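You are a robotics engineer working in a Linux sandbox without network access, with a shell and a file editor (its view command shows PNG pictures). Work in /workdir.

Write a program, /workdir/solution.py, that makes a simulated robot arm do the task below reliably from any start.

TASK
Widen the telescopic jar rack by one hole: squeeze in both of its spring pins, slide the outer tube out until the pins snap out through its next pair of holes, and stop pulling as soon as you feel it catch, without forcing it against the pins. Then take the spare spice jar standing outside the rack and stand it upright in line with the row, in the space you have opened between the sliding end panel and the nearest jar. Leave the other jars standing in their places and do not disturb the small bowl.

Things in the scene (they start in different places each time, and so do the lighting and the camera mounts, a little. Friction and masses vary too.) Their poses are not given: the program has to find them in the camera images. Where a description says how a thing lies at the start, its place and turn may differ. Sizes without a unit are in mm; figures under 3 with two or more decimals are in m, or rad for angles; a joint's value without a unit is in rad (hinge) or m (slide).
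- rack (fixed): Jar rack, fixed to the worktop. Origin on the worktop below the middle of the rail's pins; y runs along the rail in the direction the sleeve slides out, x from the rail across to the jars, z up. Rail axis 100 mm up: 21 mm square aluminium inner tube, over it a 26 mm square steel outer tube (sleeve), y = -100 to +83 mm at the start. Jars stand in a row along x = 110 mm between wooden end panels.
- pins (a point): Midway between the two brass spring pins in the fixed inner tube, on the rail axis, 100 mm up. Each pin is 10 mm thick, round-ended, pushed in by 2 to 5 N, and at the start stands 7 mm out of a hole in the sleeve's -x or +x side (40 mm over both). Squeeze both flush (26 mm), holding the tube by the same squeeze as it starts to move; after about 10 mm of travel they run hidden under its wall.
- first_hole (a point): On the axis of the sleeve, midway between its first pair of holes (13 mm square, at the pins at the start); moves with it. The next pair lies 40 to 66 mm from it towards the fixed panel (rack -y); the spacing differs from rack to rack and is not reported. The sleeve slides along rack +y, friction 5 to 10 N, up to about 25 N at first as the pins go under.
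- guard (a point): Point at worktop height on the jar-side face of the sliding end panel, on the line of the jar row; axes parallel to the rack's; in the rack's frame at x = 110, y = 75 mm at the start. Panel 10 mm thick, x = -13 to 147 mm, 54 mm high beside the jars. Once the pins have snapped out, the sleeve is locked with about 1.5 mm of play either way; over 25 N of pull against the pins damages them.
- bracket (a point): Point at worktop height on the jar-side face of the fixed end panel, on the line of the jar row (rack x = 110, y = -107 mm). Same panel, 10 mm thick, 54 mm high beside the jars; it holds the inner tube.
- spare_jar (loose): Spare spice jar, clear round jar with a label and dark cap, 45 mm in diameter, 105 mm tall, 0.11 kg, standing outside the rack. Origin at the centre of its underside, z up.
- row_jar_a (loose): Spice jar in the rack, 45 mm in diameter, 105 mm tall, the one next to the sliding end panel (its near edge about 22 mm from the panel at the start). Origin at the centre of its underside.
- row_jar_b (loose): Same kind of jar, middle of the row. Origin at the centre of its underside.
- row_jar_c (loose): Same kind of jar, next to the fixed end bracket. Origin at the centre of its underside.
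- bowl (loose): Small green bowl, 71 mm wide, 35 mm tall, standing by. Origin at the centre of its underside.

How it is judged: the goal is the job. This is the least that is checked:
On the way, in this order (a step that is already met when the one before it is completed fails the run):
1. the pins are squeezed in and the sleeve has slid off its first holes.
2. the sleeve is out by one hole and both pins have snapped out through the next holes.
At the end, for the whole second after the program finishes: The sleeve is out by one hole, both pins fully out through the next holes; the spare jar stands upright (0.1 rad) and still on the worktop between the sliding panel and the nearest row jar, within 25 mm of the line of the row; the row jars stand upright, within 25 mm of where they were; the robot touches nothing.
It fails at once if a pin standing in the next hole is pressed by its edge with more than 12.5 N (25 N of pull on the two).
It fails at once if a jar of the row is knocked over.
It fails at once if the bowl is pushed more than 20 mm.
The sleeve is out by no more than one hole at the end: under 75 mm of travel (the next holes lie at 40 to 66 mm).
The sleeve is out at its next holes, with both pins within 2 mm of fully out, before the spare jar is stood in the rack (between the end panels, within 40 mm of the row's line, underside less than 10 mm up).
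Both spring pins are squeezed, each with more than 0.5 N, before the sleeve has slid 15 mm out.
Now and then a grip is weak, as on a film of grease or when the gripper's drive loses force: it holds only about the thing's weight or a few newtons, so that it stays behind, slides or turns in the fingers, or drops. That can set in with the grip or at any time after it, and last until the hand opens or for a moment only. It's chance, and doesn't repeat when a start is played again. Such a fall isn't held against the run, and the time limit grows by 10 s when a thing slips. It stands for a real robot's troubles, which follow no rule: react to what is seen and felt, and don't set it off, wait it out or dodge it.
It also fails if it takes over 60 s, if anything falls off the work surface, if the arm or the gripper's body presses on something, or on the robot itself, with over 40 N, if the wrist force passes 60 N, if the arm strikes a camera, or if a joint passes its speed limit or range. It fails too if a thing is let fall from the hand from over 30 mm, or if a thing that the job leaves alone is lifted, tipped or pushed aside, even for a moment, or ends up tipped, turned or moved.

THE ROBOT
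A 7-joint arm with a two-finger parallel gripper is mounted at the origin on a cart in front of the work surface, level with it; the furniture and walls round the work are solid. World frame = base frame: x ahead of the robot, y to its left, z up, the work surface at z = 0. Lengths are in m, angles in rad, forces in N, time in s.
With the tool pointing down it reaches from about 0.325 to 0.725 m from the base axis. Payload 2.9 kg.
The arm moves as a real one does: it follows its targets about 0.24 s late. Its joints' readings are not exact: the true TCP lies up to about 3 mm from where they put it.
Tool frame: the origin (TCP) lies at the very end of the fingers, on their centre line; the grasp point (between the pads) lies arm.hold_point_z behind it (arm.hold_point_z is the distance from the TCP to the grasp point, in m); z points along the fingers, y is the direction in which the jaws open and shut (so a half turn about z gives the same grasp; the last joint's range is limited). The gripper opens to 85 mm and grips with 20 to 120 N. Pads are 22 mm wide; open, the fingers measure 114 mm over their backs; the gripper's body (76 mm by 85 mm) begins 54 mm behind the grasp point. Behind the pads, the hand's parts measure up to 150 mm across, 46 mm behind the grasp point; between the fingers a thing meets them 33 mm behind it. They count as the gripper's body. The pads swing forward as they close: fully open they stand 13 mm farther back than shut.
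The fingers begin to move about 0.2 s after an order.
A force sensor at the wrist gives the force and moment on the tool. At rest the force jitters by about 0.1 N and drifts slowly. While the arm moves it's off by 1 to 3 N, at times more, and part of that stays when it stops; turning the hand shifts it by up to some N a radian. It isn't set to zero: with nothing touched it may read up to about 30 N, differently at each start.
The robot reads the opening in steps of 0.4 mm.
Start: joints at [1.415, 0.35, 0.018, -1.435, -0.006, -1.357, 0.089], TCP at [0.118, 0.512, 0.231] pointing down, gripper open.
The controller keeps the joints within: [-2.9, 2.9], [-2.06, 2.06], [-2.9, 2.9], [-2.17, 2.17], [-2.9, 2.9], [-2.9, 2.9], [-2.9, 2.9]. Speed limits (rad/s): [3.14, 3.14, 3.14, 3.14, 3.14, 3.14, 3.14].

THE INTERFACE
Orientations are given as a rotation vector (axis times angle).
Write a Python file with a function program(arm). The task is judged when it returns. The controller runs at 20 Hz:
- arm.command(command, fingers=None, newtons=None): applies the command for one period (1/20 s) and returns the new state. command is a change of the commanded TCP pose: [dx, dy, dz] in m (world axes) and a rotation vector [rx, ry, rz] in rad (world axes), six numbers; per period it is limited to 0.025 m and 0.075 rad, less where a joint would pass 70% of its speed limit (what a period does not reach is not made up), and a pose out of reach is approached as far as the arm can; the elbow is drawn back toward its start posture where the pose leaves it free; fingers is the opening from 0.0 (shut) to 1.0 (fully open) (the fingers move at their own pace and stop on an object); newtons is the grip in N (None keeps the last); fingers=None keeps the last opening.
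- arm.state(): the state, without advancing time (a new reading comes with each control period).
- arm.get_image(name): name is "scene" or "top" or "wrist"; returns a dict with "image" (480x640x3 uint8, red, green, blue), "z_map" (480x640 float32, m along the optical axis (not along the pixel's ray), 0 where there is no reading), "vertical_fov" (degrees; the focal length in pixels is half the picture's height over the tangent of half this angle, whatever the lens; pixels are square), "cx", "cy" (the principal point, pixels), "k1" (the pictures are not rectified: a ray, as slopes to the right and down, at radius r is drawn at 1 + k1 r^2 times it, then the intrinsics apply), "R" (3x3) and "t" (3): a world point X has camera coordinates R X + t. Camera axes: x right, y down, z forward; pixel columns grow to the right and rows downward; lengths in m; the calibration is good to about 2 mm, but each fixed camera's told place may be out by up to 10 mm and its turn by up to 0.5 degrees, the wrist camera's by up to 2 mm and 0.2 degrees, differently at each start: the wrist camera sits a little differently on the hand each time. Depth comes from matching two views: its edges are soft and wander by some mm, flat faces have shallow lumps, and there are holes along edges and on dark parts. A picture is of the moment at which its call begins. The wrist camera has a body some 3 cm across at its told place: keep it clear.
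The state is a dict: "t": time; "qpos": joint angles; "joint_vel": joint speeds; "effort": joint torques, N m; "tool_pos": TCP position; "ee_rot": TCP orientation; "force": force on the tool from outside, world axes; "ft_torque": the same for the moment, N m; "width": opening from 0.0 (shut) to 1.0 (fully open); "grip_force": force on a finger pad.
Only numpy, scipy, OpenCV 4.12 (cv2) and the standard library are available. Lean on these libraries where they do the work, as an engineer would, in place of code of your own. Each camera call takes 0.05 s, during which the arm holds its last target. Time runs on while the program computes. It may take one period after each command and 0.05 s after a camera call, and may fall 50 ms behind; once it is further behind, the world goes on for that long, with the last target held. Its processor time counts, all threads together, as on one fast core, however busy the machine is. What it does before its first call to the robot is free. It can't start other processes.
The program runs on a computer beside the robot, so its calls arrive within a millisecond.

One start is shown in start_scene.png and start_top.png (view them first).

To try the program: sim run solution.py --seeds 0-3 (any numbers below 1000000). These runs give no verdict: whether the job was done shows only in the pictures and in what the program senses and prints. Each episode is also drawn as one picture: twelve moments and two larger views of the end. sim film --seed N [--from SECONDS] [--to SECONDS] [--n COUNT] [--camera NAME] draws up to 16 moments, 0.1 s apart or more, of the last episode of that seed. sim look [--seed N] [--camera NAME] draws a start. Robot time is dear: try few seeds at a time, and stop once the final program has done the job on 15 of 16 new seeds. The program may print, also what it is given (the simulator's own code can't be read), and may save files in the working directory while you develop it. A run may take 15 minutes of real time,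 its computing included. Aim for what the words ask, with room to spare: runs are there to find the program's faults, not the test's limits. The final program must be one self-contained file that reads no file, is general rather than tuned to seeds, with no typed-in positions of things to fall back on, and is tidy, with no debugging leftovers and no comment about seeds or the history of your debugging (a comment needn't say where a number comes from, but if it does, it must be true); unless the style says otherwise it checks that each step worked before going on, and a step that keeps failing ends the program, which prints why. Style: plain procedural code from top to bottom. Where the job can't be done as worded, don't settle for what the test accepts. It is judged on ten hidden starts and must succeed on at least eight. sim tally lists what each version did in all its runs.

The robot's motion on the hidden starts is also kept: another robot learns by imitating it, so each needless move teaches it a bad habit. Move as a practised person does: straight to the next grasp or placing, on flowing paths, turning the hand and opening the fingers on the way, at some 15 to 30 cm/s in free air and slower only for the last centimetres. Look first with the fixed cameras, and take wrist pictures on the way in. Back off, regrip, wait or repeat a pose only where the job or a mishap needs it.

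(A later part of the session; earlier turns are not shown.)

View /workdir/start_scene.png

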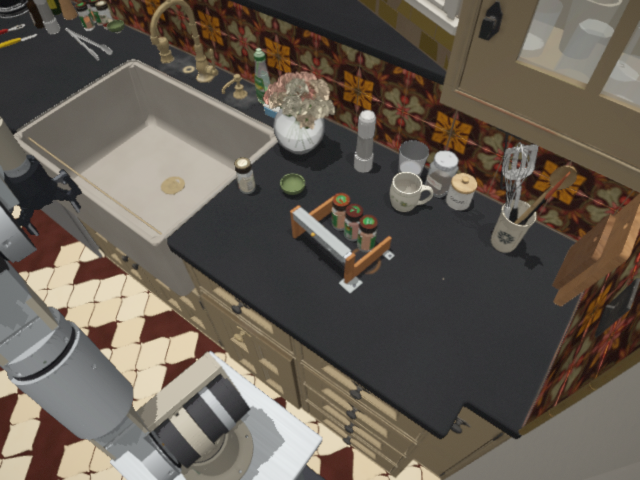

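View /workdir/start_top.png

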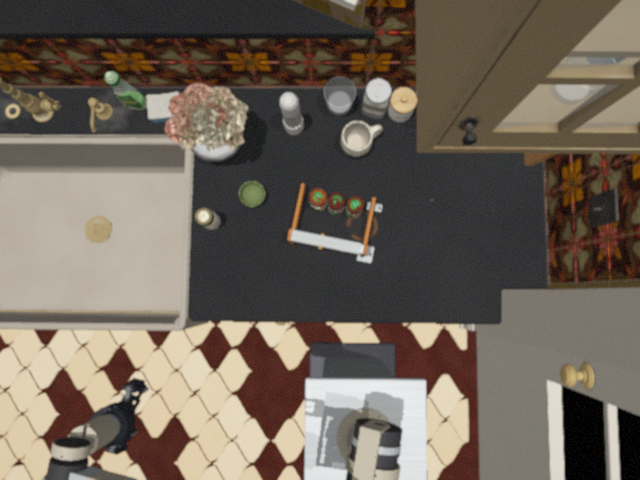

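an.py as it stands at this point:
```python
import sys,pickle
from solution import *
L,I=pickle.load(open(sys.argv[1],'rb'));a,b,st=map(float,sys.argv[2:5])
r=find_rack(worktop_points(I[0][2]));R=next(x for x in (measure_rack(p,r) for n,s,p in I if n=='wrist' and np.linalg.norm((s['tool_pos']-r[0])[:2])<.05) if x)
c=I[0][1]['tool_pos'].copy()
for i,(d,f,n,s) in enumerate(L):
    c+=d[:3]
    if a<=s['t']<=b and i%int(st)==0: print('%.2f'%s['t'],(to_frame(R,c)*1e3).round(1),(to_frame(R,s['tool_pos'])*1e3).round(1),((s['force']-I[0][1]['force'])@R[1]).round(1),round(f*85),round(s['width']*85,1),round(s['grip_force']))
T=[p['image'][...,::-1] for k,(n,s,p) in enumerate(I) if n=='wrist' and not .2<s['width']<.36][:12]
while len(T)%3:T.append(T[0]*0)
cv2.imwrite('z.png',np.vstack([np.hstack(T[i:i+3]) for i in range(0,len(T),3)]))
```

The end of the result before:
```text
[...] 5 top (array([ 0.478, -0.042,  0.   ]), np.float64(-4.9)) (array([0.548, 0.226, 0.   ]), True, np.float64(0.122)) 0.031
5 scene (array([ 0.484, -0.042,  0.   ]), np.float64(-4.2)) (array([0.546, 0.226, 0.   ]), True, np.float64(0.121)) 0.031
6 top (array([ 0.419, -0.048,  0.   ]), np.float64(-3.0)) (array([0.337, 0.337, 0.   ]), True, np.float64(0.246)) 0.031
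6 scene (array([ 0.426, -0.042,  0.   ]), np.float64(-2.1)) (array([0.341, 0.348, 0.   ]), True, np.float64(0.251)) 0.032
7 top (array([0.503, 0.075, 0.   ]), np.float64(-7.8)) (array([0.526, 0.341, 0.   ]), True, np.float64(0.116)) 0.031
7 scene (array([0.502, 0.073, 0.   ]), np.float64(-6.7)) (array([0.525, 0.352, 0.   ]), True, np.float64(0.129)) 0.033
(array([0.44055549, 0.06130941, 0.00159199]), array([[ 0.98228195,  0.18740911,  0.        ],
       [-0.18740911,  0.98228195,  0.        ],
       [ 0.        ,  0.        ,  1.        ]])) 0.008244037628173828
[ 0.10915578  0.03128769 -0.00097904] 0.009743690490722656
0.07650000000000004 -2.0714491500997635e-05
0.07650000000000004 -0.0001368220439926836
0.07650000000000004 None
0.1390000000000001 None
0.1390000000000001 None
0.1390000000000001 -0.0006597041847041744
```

```bash
cd /workdir; cat solution.py rec.py > dev.py; sim run dev.py --seeds 1,4,17; python3 an.py data/r_94046.pkl 2 30 2
```

View /workdir/z.png

```text
seed 1: ran (16.35 s)
  peaks (forces smoothed over 0.04 s; joint_speed as a share of its limit): {'wrist_N': 18.35, 'joint_speed': 0.28}
  printed:
    The sleeve is locked 51 mm out.
    The spare jar stands in the rack.
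    data/r_94046.pkl
seed 4: ran (21.6 s)
  peaks (forces smoothed over 0.04 s; joint_speed as a share of its limit): {'wrist_N': 21.57, 'joint_speed': 0.21}
  printed:
    The spare jar stands in the sliding panel's way; setting it aside.
    The sleeve is locked 59 mm out.
    The spare jar stands in the rack.
    data/r_1496.pkl
seed 17: ran (17.5 s)
  peaks (forces smoothed over 0.04 s; joint_speed as a share of its limit): {'wrist_N': 22.29, 'joint_speed': 0.3}
  printed:
    The sleeve is locked 49 mm out.
    The spare jar stands in the rack.
    data/r_74498.pkl
seed 1 drawn, picture: /workdir/pics/film_13_1.png
seed 4 drawn, picture: /workdir/pics/film_13_4.png
seed 17 drawn, picture: /workdir/pics/film_13_17.png
3 run
2.00 [-24.2  45.7 185.9] [-62.1  99.9 195.9] [ 1.5  1.6 -1. ] 64 64.1 0
2.10 [-11.7  27.2 181.9] [-46.5  77.2 193.6] [ 1.6  1.7 -0.3] 64 64.1 0
2.20 [ -3.8  15.6 175.5] [-31.9  55.1 190.9] [ 3.6  2.7 -1.8] 64 64.1 0
2.30 [ -0.7  11.  166.6] [-19.   33.2 187. ] [3.8 1.8 0.6] 64 64.1 0
2.45 [ -0.2  10.2 156.4] [ -7.1  12.5 178.1] [ 1.4 -1.   0.5] 64 64.1 0
2.55 [ -0.2   9.3 146.4] [ -2.6  11.  171.7] [ 1.5  1.7 -0.7] 64 64.1 0
2.65 [-1.000e-01  7.000e+00  1.369e+02] [  1.6   9.4 164.7] [2.4 1.7 1.5] 64 64.1 0
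2.75 [-1.000e-01  3.800e+00  1.279e+02] [  1.5   8.6 154.3] [1.5 1.1 1.5] 64 64.1 0
2.85 [ -0.    1.  118.7] [  1.1   6.7 144.1] [2.2 1.2 0.2] 64 64.1 0
2.95 [ -0.   -0.5 109. ] [  0.9   4.2 134.5] [0.4 1.3 0.2] 64 64.1 0
3.05 [-0. -1. 99.] [  0.7   1.6 124.8] [ 1.3  0.2 -0.7] 64 64.1 0
3.15 [ 0.  -1.  90.6] [  0.6  -0.3 115.1] [2.2 1.5 0.8] 64 64.1 0
3.25 [ 0.  -1.  85.4] [  0.5  -1.4 105.5] [ 2.5  2.2 -1.1] 64 64.1 0
3.35 [ 0.  -1.  83.3] [ 0.3 -1.6 97.4] [ 0.5  0.7 -0.5] 64 64.1 0
3.45 [ 0. -1. 83.] [ 0.2 -1.5 91.7] [1.6 1.7 0.4] 64 64.1 0
3.55 [ 0. -1. 83.] [ 0.1 -1.2 88.5] [ 1.9  1.8 -0.6] 0 64.1 0
3.65 [ 0. -1. 83.] [ 0.1 -0.7 86.9] [ 1.9  1.5 -0.8] 0 64.1 0
3.75 [ 0. -1. 83.] [ 0.2 -1.  86.3] [ 2.5  1.4 -0.3] 0 58.4 0
3.85 [ 0. -1. 83.] [ 0.1 -1.3 85.8] [ 1.8  1.8 -0.3] 0 43.6 0
3.95 [ 0. -1. 83.] [ 1.2 -1.5 85.9] [2.4 1.3 4.9] 0 28.5 3
4.10 [ 0.1  1.4 83.3] [ 2.2 -1.5 86.2] [ 3.2  1.9 13.5] 0 24.9 75
4.20 [ 0.1  6.2 84.2] [ 2.2 -1.5 86.2] [ 2.6  1.1 16.4] 0 24.9 76
4.30 [ 0.1 11.  85.2] [ 2.2 -1.5 86.2] [ 2.3  0.6 16.5] 0 24.9 76
4.40 [ 0.1 15.8 86.2] [ 2.2 -1.6 86.3] [ 2.5 -1.7 12.5] 0 24.9 75
4.55 [ 0.1 23.  87.2] [ 2.2 -1.5 86.3] [ 5.3 -7.7  5. ] 0 24.9 74
4.65 [ 0.3 26.6 87.4] [ 2.2 -0.8 86.3] [  8.  -12.9   0.5] 0 24.9 73
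4.75 [ 0.7 29.  87.4] [ 2.2  1.6 86.3] [  9.9 -15.   -1. ] 0 24.9 73
4.90 [ 1.4 32.6 87.5] [ 2.2 10.5 86.3] [ 8.6 -5.5  1.6] 0 24.9 73
5.00 [ 1.7 35.  87.5] [ 2.2 14.1 86.3] [ 8.5 -7.1 -0.8] 0 24.9 73
5.10 [ 2.1 37.4 87.4] [ 2.2 17.2 86.4] [ 9.  -6.  -4.2] 0 24.9 72
5.25 [ 2.6 41.  87. ] [ 2.3 20.9 86.4] [ 8.7 -5.9 -7.8] 0 24.9 72
5.35 [ 3.  43.4 86.6] [ 2.3 23.2 86.4] [ 8.2 -7.  -9.3] 0 24.9 72
5.50 [ 3.5 47.  85.7] [ 2.3 27.1 86.4] [  7.7  -6.8 -11.5] 0 24.9 71
5.60 [ 3.8 49.4 85. ] [ 2.3 29.2 86.4] [ 6.1 -6.1 -8.7] 0 24.9 72
5.70 [ 4.  51.8 84.6] [ 2.3 31.6 86.4] [ 3.2 -6.4 -4.3] 0 24.9 72
5.85 [ 4.  55.4 84.4] [ 2.3 35.2 86.3] [ 1.6 -6.4  0.2] 0 24.9 73
5.95 [ 3.9 57.8 84.4] [ 2.3 37.3 86.3] [ 0.8 -6.2  1. ] 0 24.9 73
6.05 [ 3.8 60.2 84.5] [ 2.4 39.7 86.3] [ 1.3 -6.7  2.5] 0 24.9 73
6.20 [ 3.7 63.8 84.8] [ 2.4 47.4 86.3] [ 0.5 -3.   0.9] 0 24.9 73
6.30 [ 3.5 66.2 84.8] [ 2.4 48.  86.4] [ 0.8 -9.1 -0.2] 0 24.9 73
6.40 [ 2.4 48.  86.4] [ 2.4 48.  86.4] [  0.9 -11.6  -0.6] 0 24.9 73
6.50 [ 2.4 48.  86.4] [ 2.4 47.9 86.4] [-0.4 -8.6  0.1] 0 24.9 73
6.60 [ 2.4 48.  86.4] [ 2.4 48.  86.3] [-3.2 -1.3  7.3] 64 24.9 74
6.70 [ 2.4 48.  86.4] [ 2.4 48.  86.3] [-4.  -1.4  4.6] 64 24.9 73
6.80 [ 2.4 48.  86.4] [ 2.2 49.1 85.6] [ 1.3  3.  -2. ] 64 30.6 0
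6.95 [ 2.4 48.  87. ] [ 1.8 52.2 86.9] [1.3 1.9 0.1] 64 52.6 0
7.05 [ 2.4 48.  90.8] [ 1.9 51.5 88. ] [ 2.4  1.1 -0.4] 64 63.8 0
7.15 [  2.4  48.  100.3] [ 2.6 49.2 89.6] [1.9 2.5 0.2] 64 64.1 0
7.25 [  2.4  48.  115.6] [ 0.6 46.8 92.6] [ 1.7  1.1 -0.8] 64 64.1 0
7.35 [  2.2  48.8 133.5] [ -0.5  45.2 100.9] [-0.   1.  -0.1] 64 64.1 0
7.45 [  0.8  54.1 149.2] [  1.   44.7 114.7] [2.7 0.7 1.4] 64 64.1 0
7.60 [ -2.7  67.5 159.7] [  0.8  47.6 137.4] [ 1.6  0.8 -0. ] 72 64.1 0
7.70 [ -8.4  88.9 165.1] [-1.00e-01  5.28e+01  1.49e+02] [ 1.3 -0.2  0.6] 72 64.1 0
7.80 [-15.2 114.8 167.6] [ -2.7  64.7 157.8] [0.6 0.2 2.3] 72 69.9 0
7.90 [-22.2 141.5 169.6] [ -7.1  83.5 163.8] [1.2 0.9 0.8] 72 72.1 0
8.00 [-29.2 168.2 171.6] [-12.9 106.4 167.8] [0.8 2.2 1.2] 72 72.1 0
8.10 [-36.3 195.  173.6] [-19.3 131.5 170.7] [0.4 2.2 0.7] 72 72.1 0
8.20 [-43.3 221.7 175.6] [-25.9 157.6 174.5] [ 2.4  3.6 -1.5] 72 72.1 0
8.30 [-50.3 248.4 177.6] [-32.4 184.2 179. ] [0.6 3.7 2. ] 72 72.1 0
8.40 [-57.1 274.3 179.2] [-39.4 210.7 181.6] [2.8 0.7 1.1] 72 72.1 0
8.50 [-62.7 295.7 178.7] [-46.3 237.2 183.7] [ 2.   1.3 -0.8] 72 72.1 0
8.60 [-66.3 309.1 174.5] [-53.4 262.9 185. ] [ 1.1  3.7 -1.2] 72 72.1 0
8.70 [-67.7 314.4 166.5] [-61.4 287.  184.4] [ 2.1  1.3 -1. ] 72 72.1 0
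8.85 [-67.9 315.1 156.4] [-67.  305.7 177.8] [1.4 0.5 0.3] 72 72.1 0
8.95 [-67.8 314.1 146.4] [-67.3 311.  171.4] [ 1.   1.5 -0.7] 72 72.1 0
9.05 [-67.7 311.5 136.9] [-66.  315.3 164.6] [ 2.9  1.3 -0.1] 72 72.1 0
9.15 [-67.5 307.9 127.9] [-66.8 315.  154.2] [1.6 1.9 0.9] 72 72.1 0
9.25 [-67.3 304.6 118.9] [-66.5 311.7 144.1] [2.7 1.6 0.6] 72 72.1 0
9.35 [-67.2 302.9 109.5] [-66.3 308.3 134.6] [1.  0.7 0.2] 72 72.1 0
9.45 [-67.2 302.4  99.7] [-66.4 305.5 125.3] [ 1.3  2.2 -0.1] 72 72.1 0
9.55 [-67.2 302.4  89.8] [-66.6 303.7 115.6] [2.3 2.2 0.6] 72 72.1 0
9.65 [-67.2 302.4  80.2] [-66.4 302.3 105.9] [1.8 0.5 0. ] 72 72.1 0
9.75 [-67.2 302.4  72.2] [-66.1 301.3  96. ] [1.7 1.4 1. ] 72 72.1 0
9.85 [-67.2 302.4  67.3] [-66.1 300.9  86.7] [1.7 1.  0.6] 72 72.1 0
9.95 [-67.2 302.4  65.3] [-66.3 300.9  78.9] [ 1.6  1.4 -0.7] 72 72.1 0
10.05 [-67.2 302.4  65. ] [-66.6 301.2  73.5] [2.8 1.6 0.7] 72 72.1 0
10.15 [-67.2 302.4  65. ] [-66.8 301.4  70.4] [1.9 1.2 0.7] 0 72.1 0
10.25 [-67.2 302.4  65. ] [-66.8 301.6  69. ] [2.  1.2 0.2] 0 72.1 0
10.35 [-67.2 302.4  65. ] [-66.8 301.6  68.4] [1.8 1.1 0.2] 0 66.3 0
10.45 [-67.2 302.4  65. ] [-66.9 301.6  68.1] [2.  1.5 0.4] 0 51.9 0
10.55 [-67.2 302.4  65. ] [-66.7 301.3  68.3] [2.1 1.2 4. ] 0 43.6 41
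10.65 [-67.2 302.4  65.6] [-66.7 301.4  68.3] [2.2 1.4 3.4] 0 43.6 41
10.75 [-67.2 302.4  69.3] [-66.7 301.4  68.3] [2.5 1.6 3.1] 0 43.6 41
10.85 [-67.2 302.4  78.7] [-66.7 301.3  68.3] [2.4 1.9 3. ] 0 43.6 41
10.95 [-67.2 302.4  93.8] [-69.  299.5  68.3] [ 2.4  1.9 -0.7] 0 43.6 41
11.05 [-67.2 302.4 112. ] [-70.6 298.3  75.2] [-0.1  1.  -0.7] 0 43.6 41
11.15 [-66.6 301.7 130.2] [-68.8 300.   90.3] [ 2.4  1.4 -2.1] 0 43.6 41
11.25 [-63.1 297.5 145.3] [-68.  300.4 107. ] [ 2.8  1.7 -0.5] 0 43.6 41
11.35 [-54.2 286.8 154.9] [-67.7 300.5 123.6] [ 2.7  3.1 -1. ] 0 43.6 41
11.45 [-40.  269.8 158.9] [-64.9 297.8 138.1] [ 1.4  1.  -1.6] 0 43.6 41
11.55 [-22.9 249.1 159.8] [-56.8 289.  149. ] [0.4 1.4 0.5] 0 43.6 41
11.65 [ -5.2 227.8 160.1] [-43.6 273.8 155.7] [ 0.8  0.5 -1. ] 0 43.6 41
11.75 [ 12.6 206.5 160.5] [-28.1 255.6 161.4] [ 1.6  0.4 -0.5] 0 43.6 41
11.85 [ 30.3 185.2 160.8] [-10.9 235.7 165. ] [0.2 1.8 1. ] 0 43.6 41
11.95 [ 48.  163.9 161.1] [  6.4 215.  166.1] [2.8 0.6 0.2] 0 43.6 41
12.05 [ 65.7 142.6 161.5] [ 24.  194.1 166.7] [ 3.5  1.  -1.7] 0 43.6 41
12.20 [ 82.9 122.  161.4] [ 49.9 162.3 167.3] [2.1 2.7 0.2] 0 43.6 41
12.30 [ 97.1 104.9 158.9] [ 65.  141.2 167.6] [ 3.4 -0.6 -0.4] 0 43.6 41
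12.40 [105.9  94.3 152.3] [ 79.  124.3 167.2] [2.1 0.4 0.5] 0 43.6 41
12.50 [109.4  90.1 141.4] [ 91.9 107.8 164.5] [1.  1.  1.2] 0 43.6 41
12.60 [110.   89.4 128.3] [100.6  96.5 158. ] [ 2.2  1.6 -0. ] 0 43.6 41
12.70 [110.   89.4 114.7] [105.7  91.7 147.7] [1.1 0.8 0.6] 0 43.6 41
12.80 [110.   89.4 101.4] [111.2  90.8 137.7] [ 2.3  0.8 -0.2] 0 43.6 41
12.90 [110.   89.4  89.9] [111.5  90.3 123.7] [ 4.1  1.3 -1. ] 0 43.6 41
13.00 [110.   89.4  81.6] [111.1  89.8 110.1] [ 1.4  0.1 -0.2] 0 43.6 41
13.10 [110.   89.4  76.5] [110.7  89.5  98.3] [ 1.4  2.6 -1.2] 0 43.6 41
13.20 [110.   89.4  73.2] [110.5  89.2  89.3] [ 1.6  1.5 -0.6] 0 43.6 41
13.30 [110.   89.4  70.3] [110.4  89.   83. ] [ 2.6  2.1 -1. ] 0 43.6 41
13.40 [110.   89.4  67.3] [110.4  88.8  78.5] [ 1.7  1.1 -1.3] 0 43.6 41
13.50 [110.   89.4  64.4] [110.4  88.7  74.8] [ 1.4  1.6 -1.1] 0 43.6 41
13.60 [110.   89.4  61.5] [110.4  88.6  71.6] [ 1.6  0.9 -1.4] 0 43.6 41
13.70 [110.   89.4  58.5] [110.4  88.6  68.5] [1.2 2.  3.7] 0 43.6 42
13.80 [110.4  88.3  68.4] [110.6  88.5  68.3] [-0.2  1.5 15.5] 0 43.6 42
13.90 [110.4  88.3  68.4] [110.7  88.8  68.3] [-0.1  0.7 17.6] 72 43.6 42
14.00 [110.4  88.3  68.4] [110.7  88.6  68.3] [ 0.7  1.5 18. ] 72 43.6 42
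14.10 [110.4  88.3  68.5] [109.7  88.9  67.5] [2.  1.7 1.7] 72 56.9 0
14.20 [110.4  88.3  70.2] [109.3  88.9  67. ] [2.  1.3 1.2] 72 71.0 0
14.30 [110.4  88.3  76.4] [108.3  88.3  66.8] [ 1.6  1.4 -0.7] 72 72.1 0
14.40 [110.4  88.3  88.5] [107.7  87.5  69. ] [ 1.5  1.6 -0.3] 72 72.1 0
14.50 [110.4  88.3 105. ] [108.6  87.3  76.5] [ 1.3  2.9 -2.1] 72 72.1 0
14.60 [110.4  88.3 122.6] [109.6  87.4  88.5] [ 2.7  2.1 -1.1] 72 72.1 0
14.70 [110.4  88.3 137.3] [110.4  87.5 103.7] [ 2.8  1.1 -0.3] 72 72.1 0
14.85 [110.4  88.3 146.4] [111.1  87.5 126.1] [1.9 1.6 2. ] 72 72.1 0
14.95 [110.4  88.3 150. ] [110.8  87.5 136.5] [ 0.8  0.8 -0.5] 72 72.1 0
15.05 [110.4  88.3 150.6] [110.8  87.5 144.5] [1.8 1.6 0.4] 72 72.1 0
```

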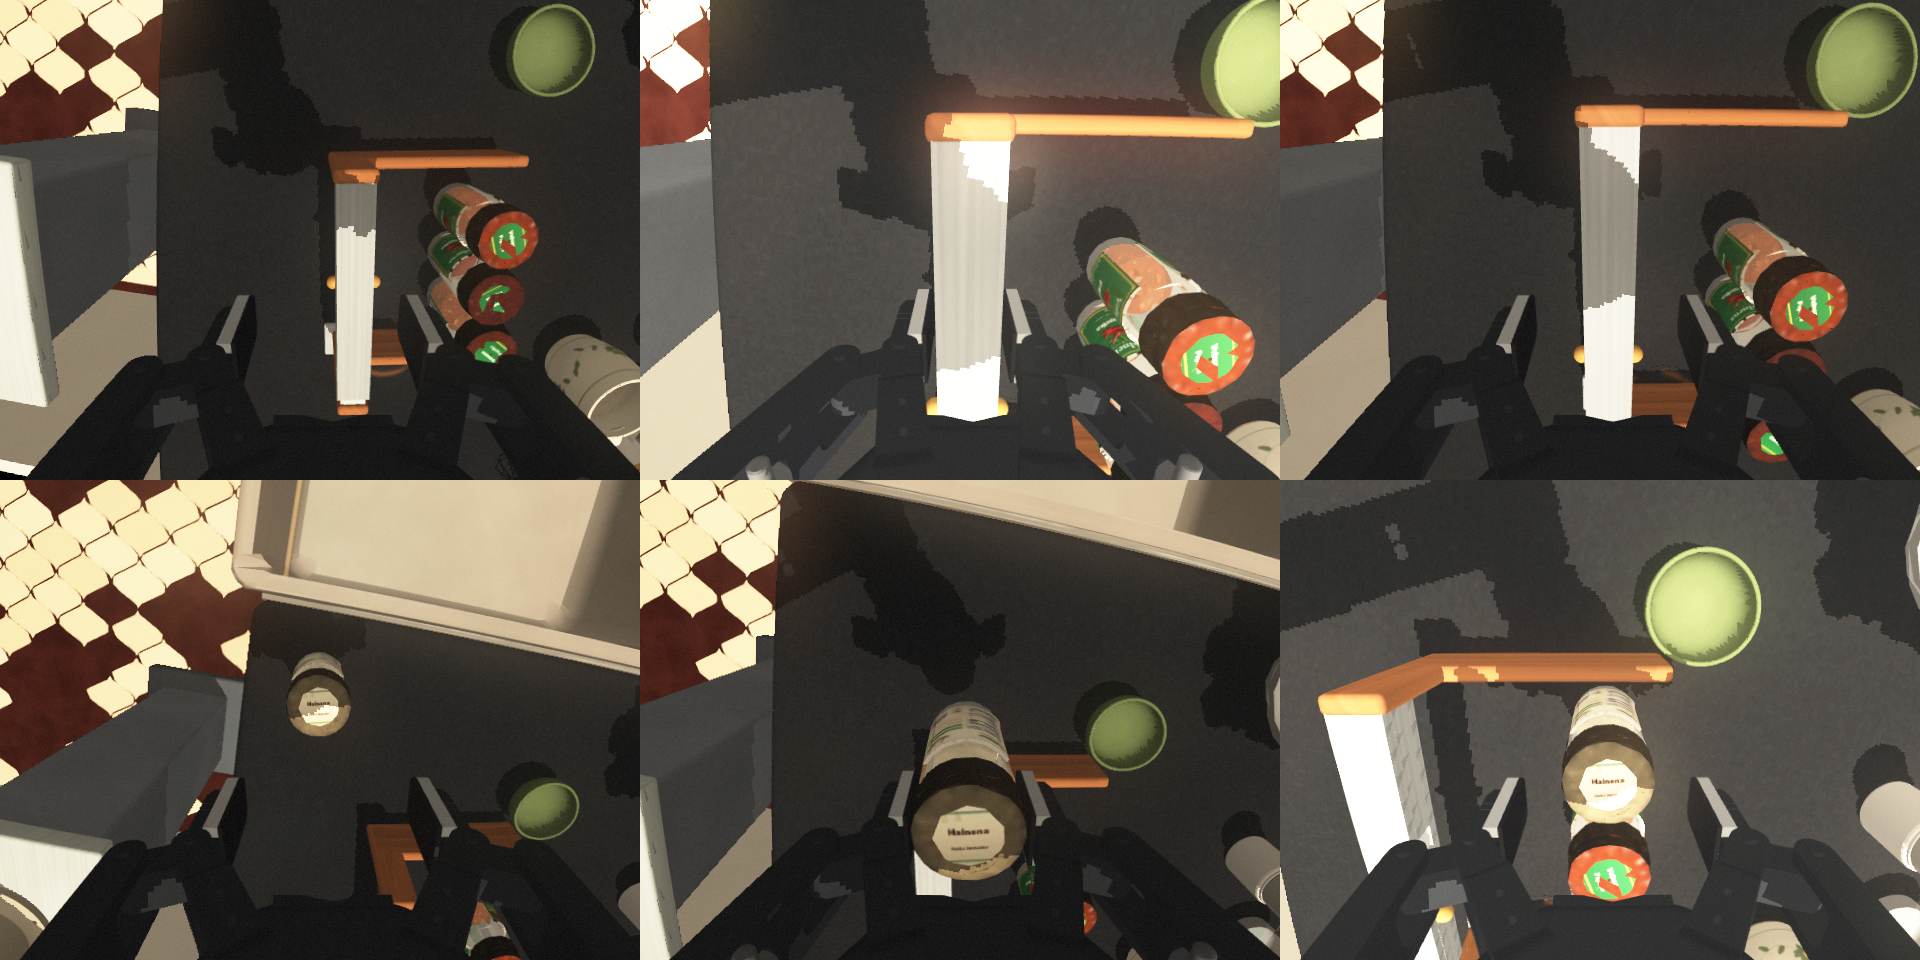

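View /workdir/pics/film_13_17.png

View /workdir/pics/film_13_4.png

```bash
cd /workdir; python3 an.py data/r_74498.pkl 4.6 8 1; python3 an.py data/r_1496.pkl 3 12.5 3
```

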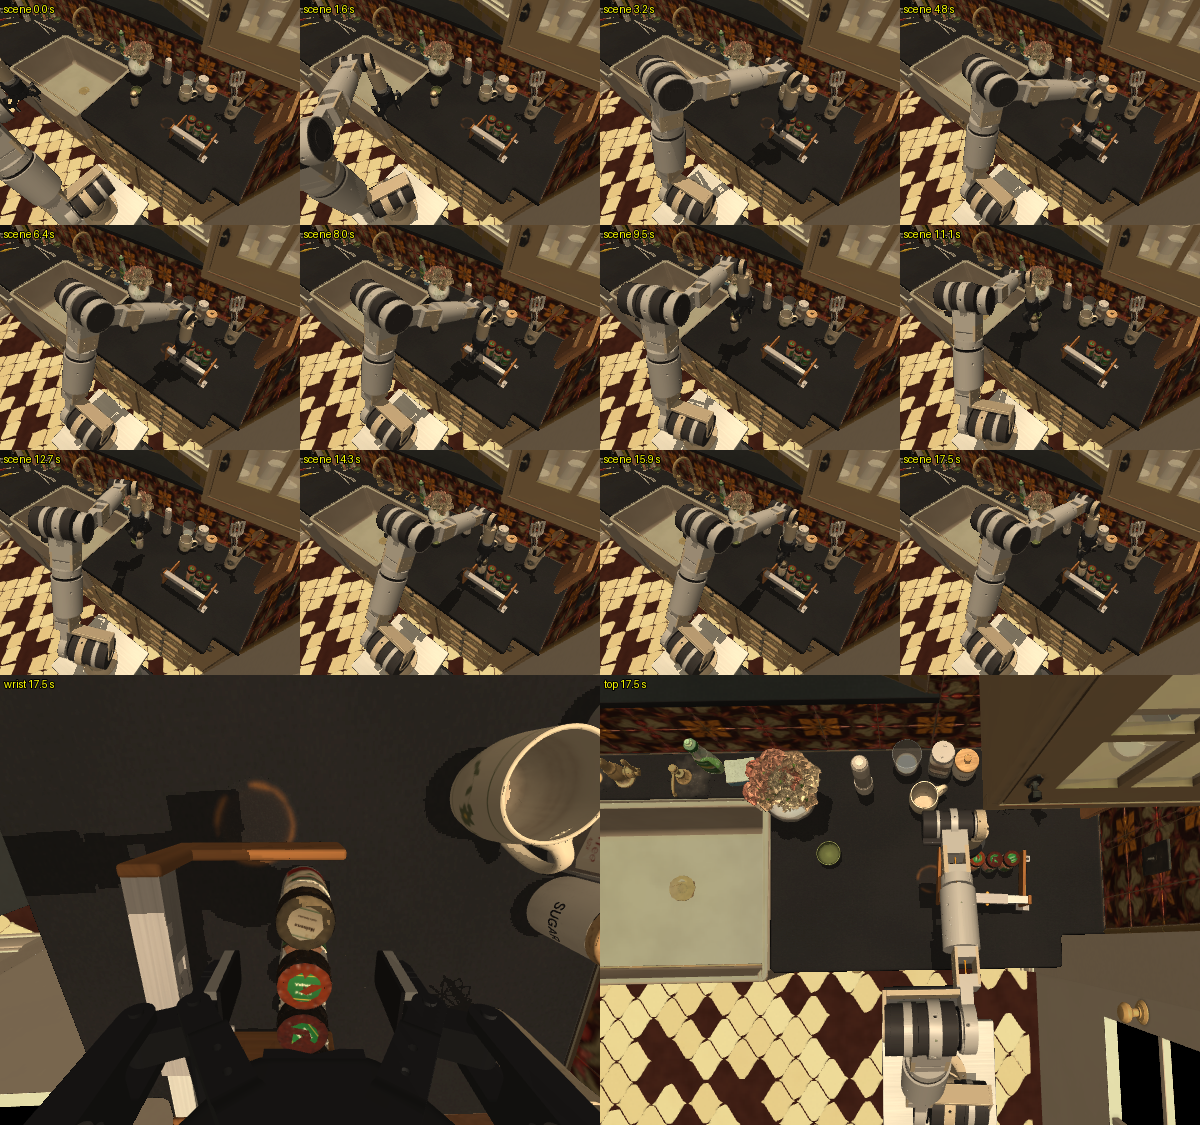

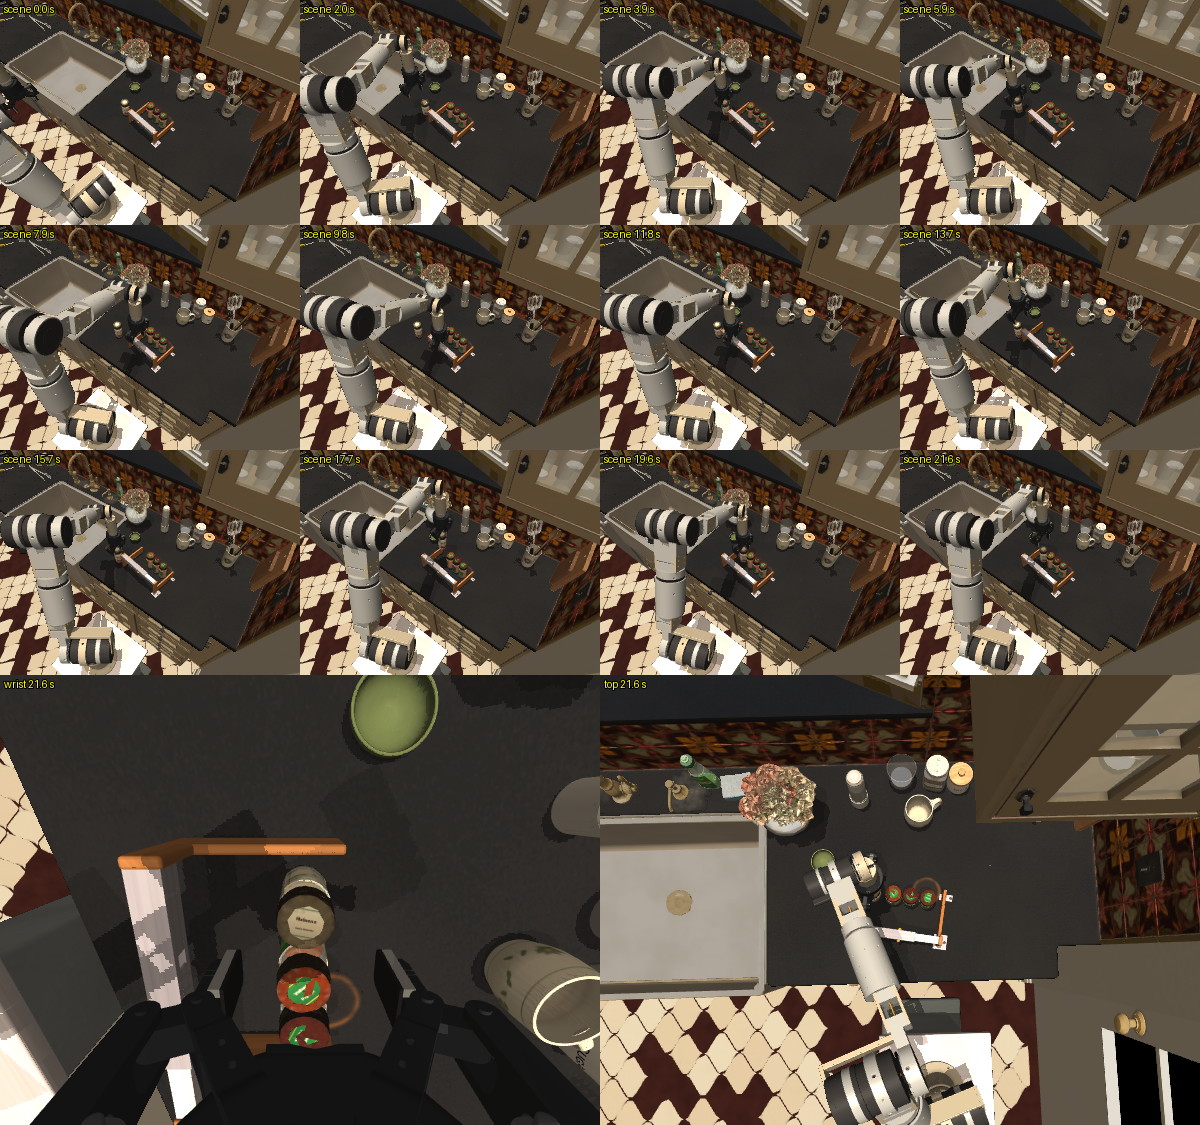

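```text
4.60 [-0. -1. 83.] [ 0.2 -1.7 85. ] [-0.7 -0.   0.4] 0 50.8 0
4.65 [-0. -1. 83.] [ 0.  -1.7 84.5] [-0.3  0.1 -0.3] 0 43.6 0
4.70 [-0. -1. 83.] [ 0.5 -1.8 84.3] [-0.1  0.2  3.6] 0 36.0 2
4.75 [-0. -1. 83.] [ 0.8 -1.8 84.4] [0.3 0.  5.4] 0 28.5 3
4.80 [-0. -1. 83.] [ 1.  -1.8 84.7] [ 0.7 -0.9  7. ] 0 24.9 76
4.90 [ 0.   1.4 83.2] [ 1.  -1.8 84.7] [ 1.1 -0.7  5.6] 0 24.9 76
4.95 [ 0.1  3.8 83.3] [ 1.  -1.8 84.7] [ 1.  -0.6  5.6] 0 24.9 76
5.00 [ 0.1  6.2 83.5] [ 1.  -1.8 84.7] [ 1.4 -1.1  4.7] 0 24.9 76
5.05 [ 0.2  8.6 83.7] [ 1.  -1.9 84.7] [ 2.8 -3.1  2.3] 0 24.9 75
5.10 [ 0.2 11.  83.7] [ 1.  -1.9 84.7] [ 4.4 -4.7 -1.2] 0 24.9 75
5.15 [ 0.4 13.4 83.7] [ 1.  -1.9 84.8] [ 5.8 -7.3 -3.4] 0 24.9 74
5.25 [ 0.7 18.2 83.5] [ 1.  -1.7 84.8] [  9.4 -11.5  -9. ] 0 24.9 74
5.30 [ 1.  19.4 83.2] [ 1.  -1.7 84.8] [ 11.  -12.4 -11.3] 0 24.9 74
5.35 [ 1.4 20.6 82.9] [ 0.9 -1.6 84.8] [ 12.7 -13.3 -12.7] 0 24.9 73
5.40 [ 1.7 21.8 82.5] [ 0.9 -0.6 84.8] [ 11.9 -13.2 -10.7] 0 24.9 74
5.45 [ 2.1 23.  82.2] [ 0.9  1.1 84.8] [ 11.2 -15.9 -11. ] 0 24.9 73
5.50 [ 2.4 24.2 81.9] [ 0.9  1.6 84.8] [ 10.8 -15.9  -9.7] 0 24.9 73
5.60 [ 3.1 26.6 81.3] [ 1.   7.3 84.7] [ 0.7 -7.5  3.2] 0 24.9 75
5.65 [ 3.1 27.8 81.4] [ 0.9  9.3 84.7] [-0.8 -7.1  3.3] 0 24.9 75
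5.70 [ 3.1 29.  81.5] [ 0.9 10.1 84.7] [-0.8 -7.6  4. ] 0 24.9 75
5.75 [ 3.1 30.2 81.6] [ 0.9 11.1 84.7] [-1.1 -7.4  4.7] 0 24.9 75
5.80 [ 3.1 31.4 81.8] [ 0.9 12.5 84.7] [-1.5 -7.8  4.8] 0 24.9 75
5.85 [ 3.  32.6 81.9] [ 0.9 13.9 84.7] [-1.9 -7.7  4.7] 0 24.9 75
5.95 [ 2.9 35.  82.2] [ 0.9 16.4 84.7] [-1.8 -7.5  4.8] 0 24.9 75
6.00 [ 2.9 36.2 82.4] [ 0.9 17.5 84.7] [-0.8 -7.4  4.3] 0 24.9 75
6.05 [ 2.8 37.4 82.5] [ 0.9 18.6 84.7] [-1.2 -7.1  4.5] 0 24.9 75
6.10 [ 2.8 38.6 82.6] [ 0.8 19.9 84.7] [-1.6 -7.4  3. ] 0 24.9 75
6.15 [ 2.8 39.8 82.7] [ 0.8 21.2 84.7] [-1.7 -8.   2.1] 0 24.9 75
6.25 [ 2.7 42.2 82.9] [ 0.8 23.8 84.7] [-1.2 -8.1  1.7] 0 24.9 75
6.30 [ 2.6 43.4 82.9] [ 0.8 24.9 84.7] [-1.4 -8.   0.9] 0 24.9 75
6.35 [ 2.6 44.6 83. ] [ 0.8 26.  84.7] [-0.2 -7.7  0.2] 0 24.9 75
6.40 [ 2.6 45.8 83. ] [ 0.8 27.4 84.7] [-0.1 -8.6 -0.6] 0 24.9 75
6.45 [ 2.6 47.  83. ] [ 0.8 28.8 84.7] [ 0.3 -8.3 -0.9] 0 24.9 74
6.50 [ 2.6 48.2 82.9] [ 0.8 30.1 84.7] [-0.4 -8.2 -1.2] 0 24.9 74
6.60 [ 2.6 50.6 82.9] [ 0.8 32.8 84.7] [-0.1 -7.4 -1.3] 0 24.9 74
6.65 [ 2.6 51.8 82.8] [ 0.8 33.8 84.7] [ 0.1 -7.9 -1. ] 0 24.9 74
6.70 [ 2.6 53.  82.8] [ 0.7 34.7 84.7] [-0.6 -8.4 -1.6] 0 24.9 74
6.75 [ 2.6 54.2 82.8] [ 0.7 35.9 84.7] [-0.4 -8.4 -0.7] 0 24.9 74
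6.80 [ 2.6 55.4 82.7] [ 0.7 37.2 84.7] [-1.1 -7.5 -0.3] 0 24.9 74
6.85 [ 2.6 56.6 82.7] [ 0.7 39.2 84.7] [-2.2 -5.1  1.2] 0 24.9 75
6.95 [ 2.4 59.  82.8] [ 0.7 45.1 84.7] [-2.3 -7.8  1.5] 0 24.9 75
7.00 [ 2.4 60.2 82.9] [ 0.7 45.1 84.7] [-1.8 -6.1  0.1] 0 24.9 75
7.05 [ 2.3 61.4 82.9] [ 0.7 45.1 84.7] [-1.4 -7.1 -1. ] 0 24.9 74
7.10 [ 2.3 62.6 82.9] [ 0.7 45.1 84.7] [-0.7 -9.8 -2. ] 0 24.9 74
7.15 [ 2.3 63.8 82.8] [ 0.7 45.  84.7] [  0.1 -11.7  -2.7] 0 24.9 74
7.20 [ 0.7 45.  84.7] [ 0.7 45.  84.7] [  0.8 -14.   -3.7] 0 24.9 74
7.25 [ 0.7 45.  84.7] [ 0.7 45.  84.7] [  1.9 -15.1  -4.9] 0 24.9 74
7.30 [ 0.7 45.  84.7] [ 0.7 45.  84.7] [ 1.9 -9.6 -5.3] 0 24.9 74
7.35 [ 0.7 45.  84.7] [ 0.7 45.  84.7] [-0.5 -6.2 -3.6] 0 24.9 74
7.40 [ 0.7 45.  84.7] [ 0.7 45.  84.7] [-1.6 -4.8 -3.1] 64 24.9 74
7.45 [ 0.7 45.  84.7] [ 0.7 45.1 84.7] [-1.6 -4.  -3.3] 64 24.9 74
7.50 [ 0.7 45.  84.7] [ 0.7 45.1 84.7] [-0.5 -2.8 -5. ] 64 24.9 74
7.55 [ 0.7 45.  84.7] [ 0.7 45.2 84.8] [-0.2 -2.9 -8. ] 64 24.9 73
7.60 [ 0.7 45.  84.7] [-0.2 45.9 85.2] [-0.9 -1.2 -0.2] 64 30.6 0
7.70 [ 0.7 45.  84.8] [ 0.5 47.  86.6] [-0.8 -0.1 -0.1] 64 45.4 0
7.75 [ 0.7 45.  85.3] [ 0.7 47.3 86.9] [-0.9 -0.3  0.4] 64 53.0 0
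7.80 [ 0.7 45.  86.5] [ 0.8 47.4 87.1] [-0.6 -0.3  0.1] 64 60.2 0
7.85 [ 0.7 45.  88.7] [ 0.9 47.4 87.3] [-0.2 -0.1 -0.2] 64 63.8 0
7.90 [ 0.7 45.  92.4] [ 1.  47.2 87.6] [-0.1 -0.2 -0.1] 64 64.1 0
7.95 [ 0.7 45.  97.4] [ 0.4 47.  88.1] [-0.5  0.6 -0.2] 64 64.1 0
8.00 [  0.7  45.  103.8] [-0.4 46.6 89.1] [-0.5 -0.9 -0.5] 64 64.1 0
3.00 [ 20.1 151.3  76.4] [ 20.5 151.  102.5] [-0.   0.9 -0.6] 72 72.1 0
3.15 [ 20.1 151.3  67.3] [ 20.4 151.1  87.5] [0.2 0.2 0.7] 72 72.1 0
3.30 [ 20.1 151.3  65. ] [ 20.1 151.2  76.1] [1.1 0.1 0.5] 72 72.1 0
3.45 [ 20.1 151.3  64.9] [ 20.4 150.9  70.5] [ 1.6 -0.3 -0. ] 0 72.1 0
3.60 [ 20.1 151.3  64.9] [ 20.6 150.8  68.6] [0.8 0.3 0. ] 0 72.1 0
3.75 [ 20.1 151.3  64.9] [ 20.6 150.7  67.9] [0.6 0.1 0.3] 0 51.9 0
3.90 [ 20.1 151.3  65. ] [ 20.8 150.6  67.9] [0.1 0.3 5.6] 0 43.6 41
4.05 [ 20.1 151.5  68.7] [ 20.9 150.6  67.9] [0.4 0.2 7.8] 0 43.6 41
4.25 [ 17.3 157.9  79.8] [ 20.4 150.7  68. ] [ 1.   0.  -1.9] 0 43.6 41
4.40 [  9.3 176.7  87.4] [ 16.1 150.6  73.2] [-0.5 -2.  -1.3] 0 43.6 41
4.55 [  2.8 192.2  83. ] [ 13.  165.5  83.5] [ 0.2  0.9 -2.4] 0 43.6 41
4.70 [  1.5 195.1  75.9] [  6.5 183.3  87.9] [ 1.2 -0.1 -1.1] 0 43.6 41
4.85 [  1.5 195.1  71.2] [  0.  194.5  84.4] [ 0.1  1.2 -0.3] 0 43.6 41
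5.00 [  1.5 195.1  66.8] [  2.5 195.3  79.1] [ 0.2  0.2 -1.2] 0 43.6 41
5.15 [  1.5 195.1  62.4] [  3.6 196.9  74.5] [ 0.1  1.4 -1.2] 0 43.6 41
5.30 [  1.5 195.1  58. ] [  2.8 195.6  68.7] [ 0.2  0.2 -1. ] 0 43.6 41
5.45 [  2.9 195.4  67.9] [  3.2 195.9  67.8] [-2.1 -2.1 20.7] 72 43.6 43
5.60 [  2.9 195.4  67.9] [  3.2 195.8  67.8] [-0.3  0.4 19.9] 72 43.6 42
5.75 [  2.9 195.4  68.5] [  1.6 194.9  66. ] [ 1.   0.4 -1.7] 72 64.1 0
5.90 [  2.9 195.4  76.2] [  1.  193.4  67. ] [ 0.1 -0.7  0.2] 72 72.1 0
6.05 [  2.9 195.4  96.9] [  2.  193.6  73.3] [ 0.9  0.3 -1.1] 72 72.1 0
6.20 [  2.9 195.4 124.1] [  2.9 194.3  89.5] [0.3 1.2 0.2] 72 72.1 0
6.35 [  2.9 195.4 144.8] [  3.5 194.8 112.8] [-1.6 -0.8 -0.5] 72 72.1 0
6.55 [  2.8 192.6 153. ] [  3.7 194.9 139.5] [1.4 0.3 0.4] 64 72.1 0
6.70 [  1.9 175.  156.5] [  3.2 193.  150.1] [ 0.7 -0.  -0.3] 64 64.1 0
6.85 [ -0.  139.3 162.3] [  4.6 185.7 158.6] [-0.3  1.5 -0.1] 64 64.1 0
7.00 [ -2.2  97.5 169.1] [  3.4 155.9 163.7] [2.  0.2 0.1] 64 64.1 0
7.15 [ -4.4  55.7 175.9] [  1.7 118.4 170.6] [ 1.  -1.3 -0.8] 64 64.1 0
7.30 [ -6.2  20.  179.4] [1.000e-01 7.780e+01 1.775e+02] [ 2.7 -0.2  1.2] 64 64.1 0
7.45 [ -7.1   2.4 173.1] [ -1.6  38.9 182.3] [-0.4  0.1  0.2] 64 64.1 0
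7.65 [ -7.2  -0.4 158.9] [ -3.    3.1 178.3] [0.1 0.4 0.7] 64 64.1 0
7.80 [ -5.7  -0.5 143.1] [ -6.5   4.1 169.5] [ 0.9 -0.3 -0.2] 64 64.1 0
7.95 [ -2.5  -0.8 127.6] [ -6.    2.4 156.2] [-0.6  1.7 -0.1] 64 64.1 0
8.10 [ -0.4  -1.  112.4] [ -3.3  -0.8 140. ] [ 0.1 -1.3 -1. ] 64 64.1 0
8.25 [ 0. -1. 98.] [ -0.5  -2.8 124.2] [0.8 0.3 0.9] 64 64.1 0
8.40 [ 0.  -1.  87.3] [  0.8  -3.5 109.2] [-1.1 -0.1 -0.7] 64 64.1 0
8.55 [ 0.  -1.  83.3] [ 1.  -3.3 96.9] [-0.8 -0.3 -0.8] 64 64.1 0
8.70 [ 0. -1. 83.] [ 0.7 -2.5 89.7] [ 0.5 -0.  -0.4] 64 64.1 0
8.85 [ 0. -1. 83.] [ 0.6 -1.9 87. ] [ 0.   0.  -0.1] 0 64.1 0
9.00 [ 0. -1. 83.] [ 0.5 -1.5 86.2] [ 0.5 -0.4 -0.2] 0 50.8 0
9.15 [ 0. -1. 83.] [ 0.9 -1.4 86.3] [ 0.4 -0.3  6.2] 0 28.5 3
9.35 [-0.1  3.8 83.6] [ 0.7 -1.4 86.4] [-2.3 -1.5 13.6] 0 24.9 76
9.50 [-0.4 11.  84.9] [ 0.7 -1.4 86.4] [-3.  -3.6 14.4] 0 24.9 75
9.70 [-0.6 20.6 86.2] [ 0.7 -1.4 86.4] [ 1.1 -9.2  5.2] 0 24.9 74
9.85 [-0.5 25.4 86.5] [ 0.7  1.2 86.5] [  2.4 -14.8  -0.5] 0 24.9 73
10.05 [-0.3 30.2 86.3] [ 0.8 11.1 86.5] [ 1.9 -7.7 -4.9] 0 24.9 72
10.20 [-0.1 33.8 85.9] [ 0.8 15.4 86.5] [ 3.1 -7.1 -3.6] 0 24.9 73
10.40 [ 0.2 38.6 85.5] [ 0.8 20.8 86.5] [ 1.1 -7.3 -0.5] 0 24.9 73
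10.55 [ 0.2 42.2 85.5] [ 0.8 24.4 86.5] [-0.8 -8.   2.8] 0 24.9 73
10.75 [ 0.  47.  85.8] [ 0.9 29.2 86.5] [-0.8 -8.6  2.5] 0 24.9 74
10.90 [-0.1 50.6 86. ] [ 0.9 33.2 86.5] [-0.4 -7.5  1.5] 0 24.9 73
11.10 [-0.1 55.4 86.1] [ 0.9 37.4 86.5] [ 0.4 -7.6 -0. ] 0 24.9 73
11.25 [-0.1 59.  86.1] [ 0.9 41.1 86.5] [ 0.7 -7.9 -0.7] 0 24.9 73
11.45 [-0.1 63.8 86. ] [ 1.  45.7 86.5] [ 0.6 -7.2 -0.2] 0 24.9 73
11.65 [-0.1 68.6 86. ] [ 1.  54.  86.5] [ 5.  -8.6 -1.8] 0 24.9 73
11.80 [ 0.1 72.2 85.7] [ 1.  55.7 86.5] [ 1.7 -9.9 -1.5] 0 24.9 73
11.95 [ 1.  55.7 86.5] [ 1.  55.7 86.5] [ -2.2 -16.2   3.4] 0 24.9 73
12.10 [ 1.  55.7 86.5] [ 1.  55.7 86.5] [-8.1 -9.6  7.2] 0 24.9 74
12.25 [ 1.  55.7 86.5] [ 1.  55.7 86.5] [-2.3 -3.1  2.4] 64 24.9 73
12.45 [ 1.  55.7 86.6] [-0.9 61.  87.2] [ 0.2 -0.2 -0.1] 64 45.4 0
```

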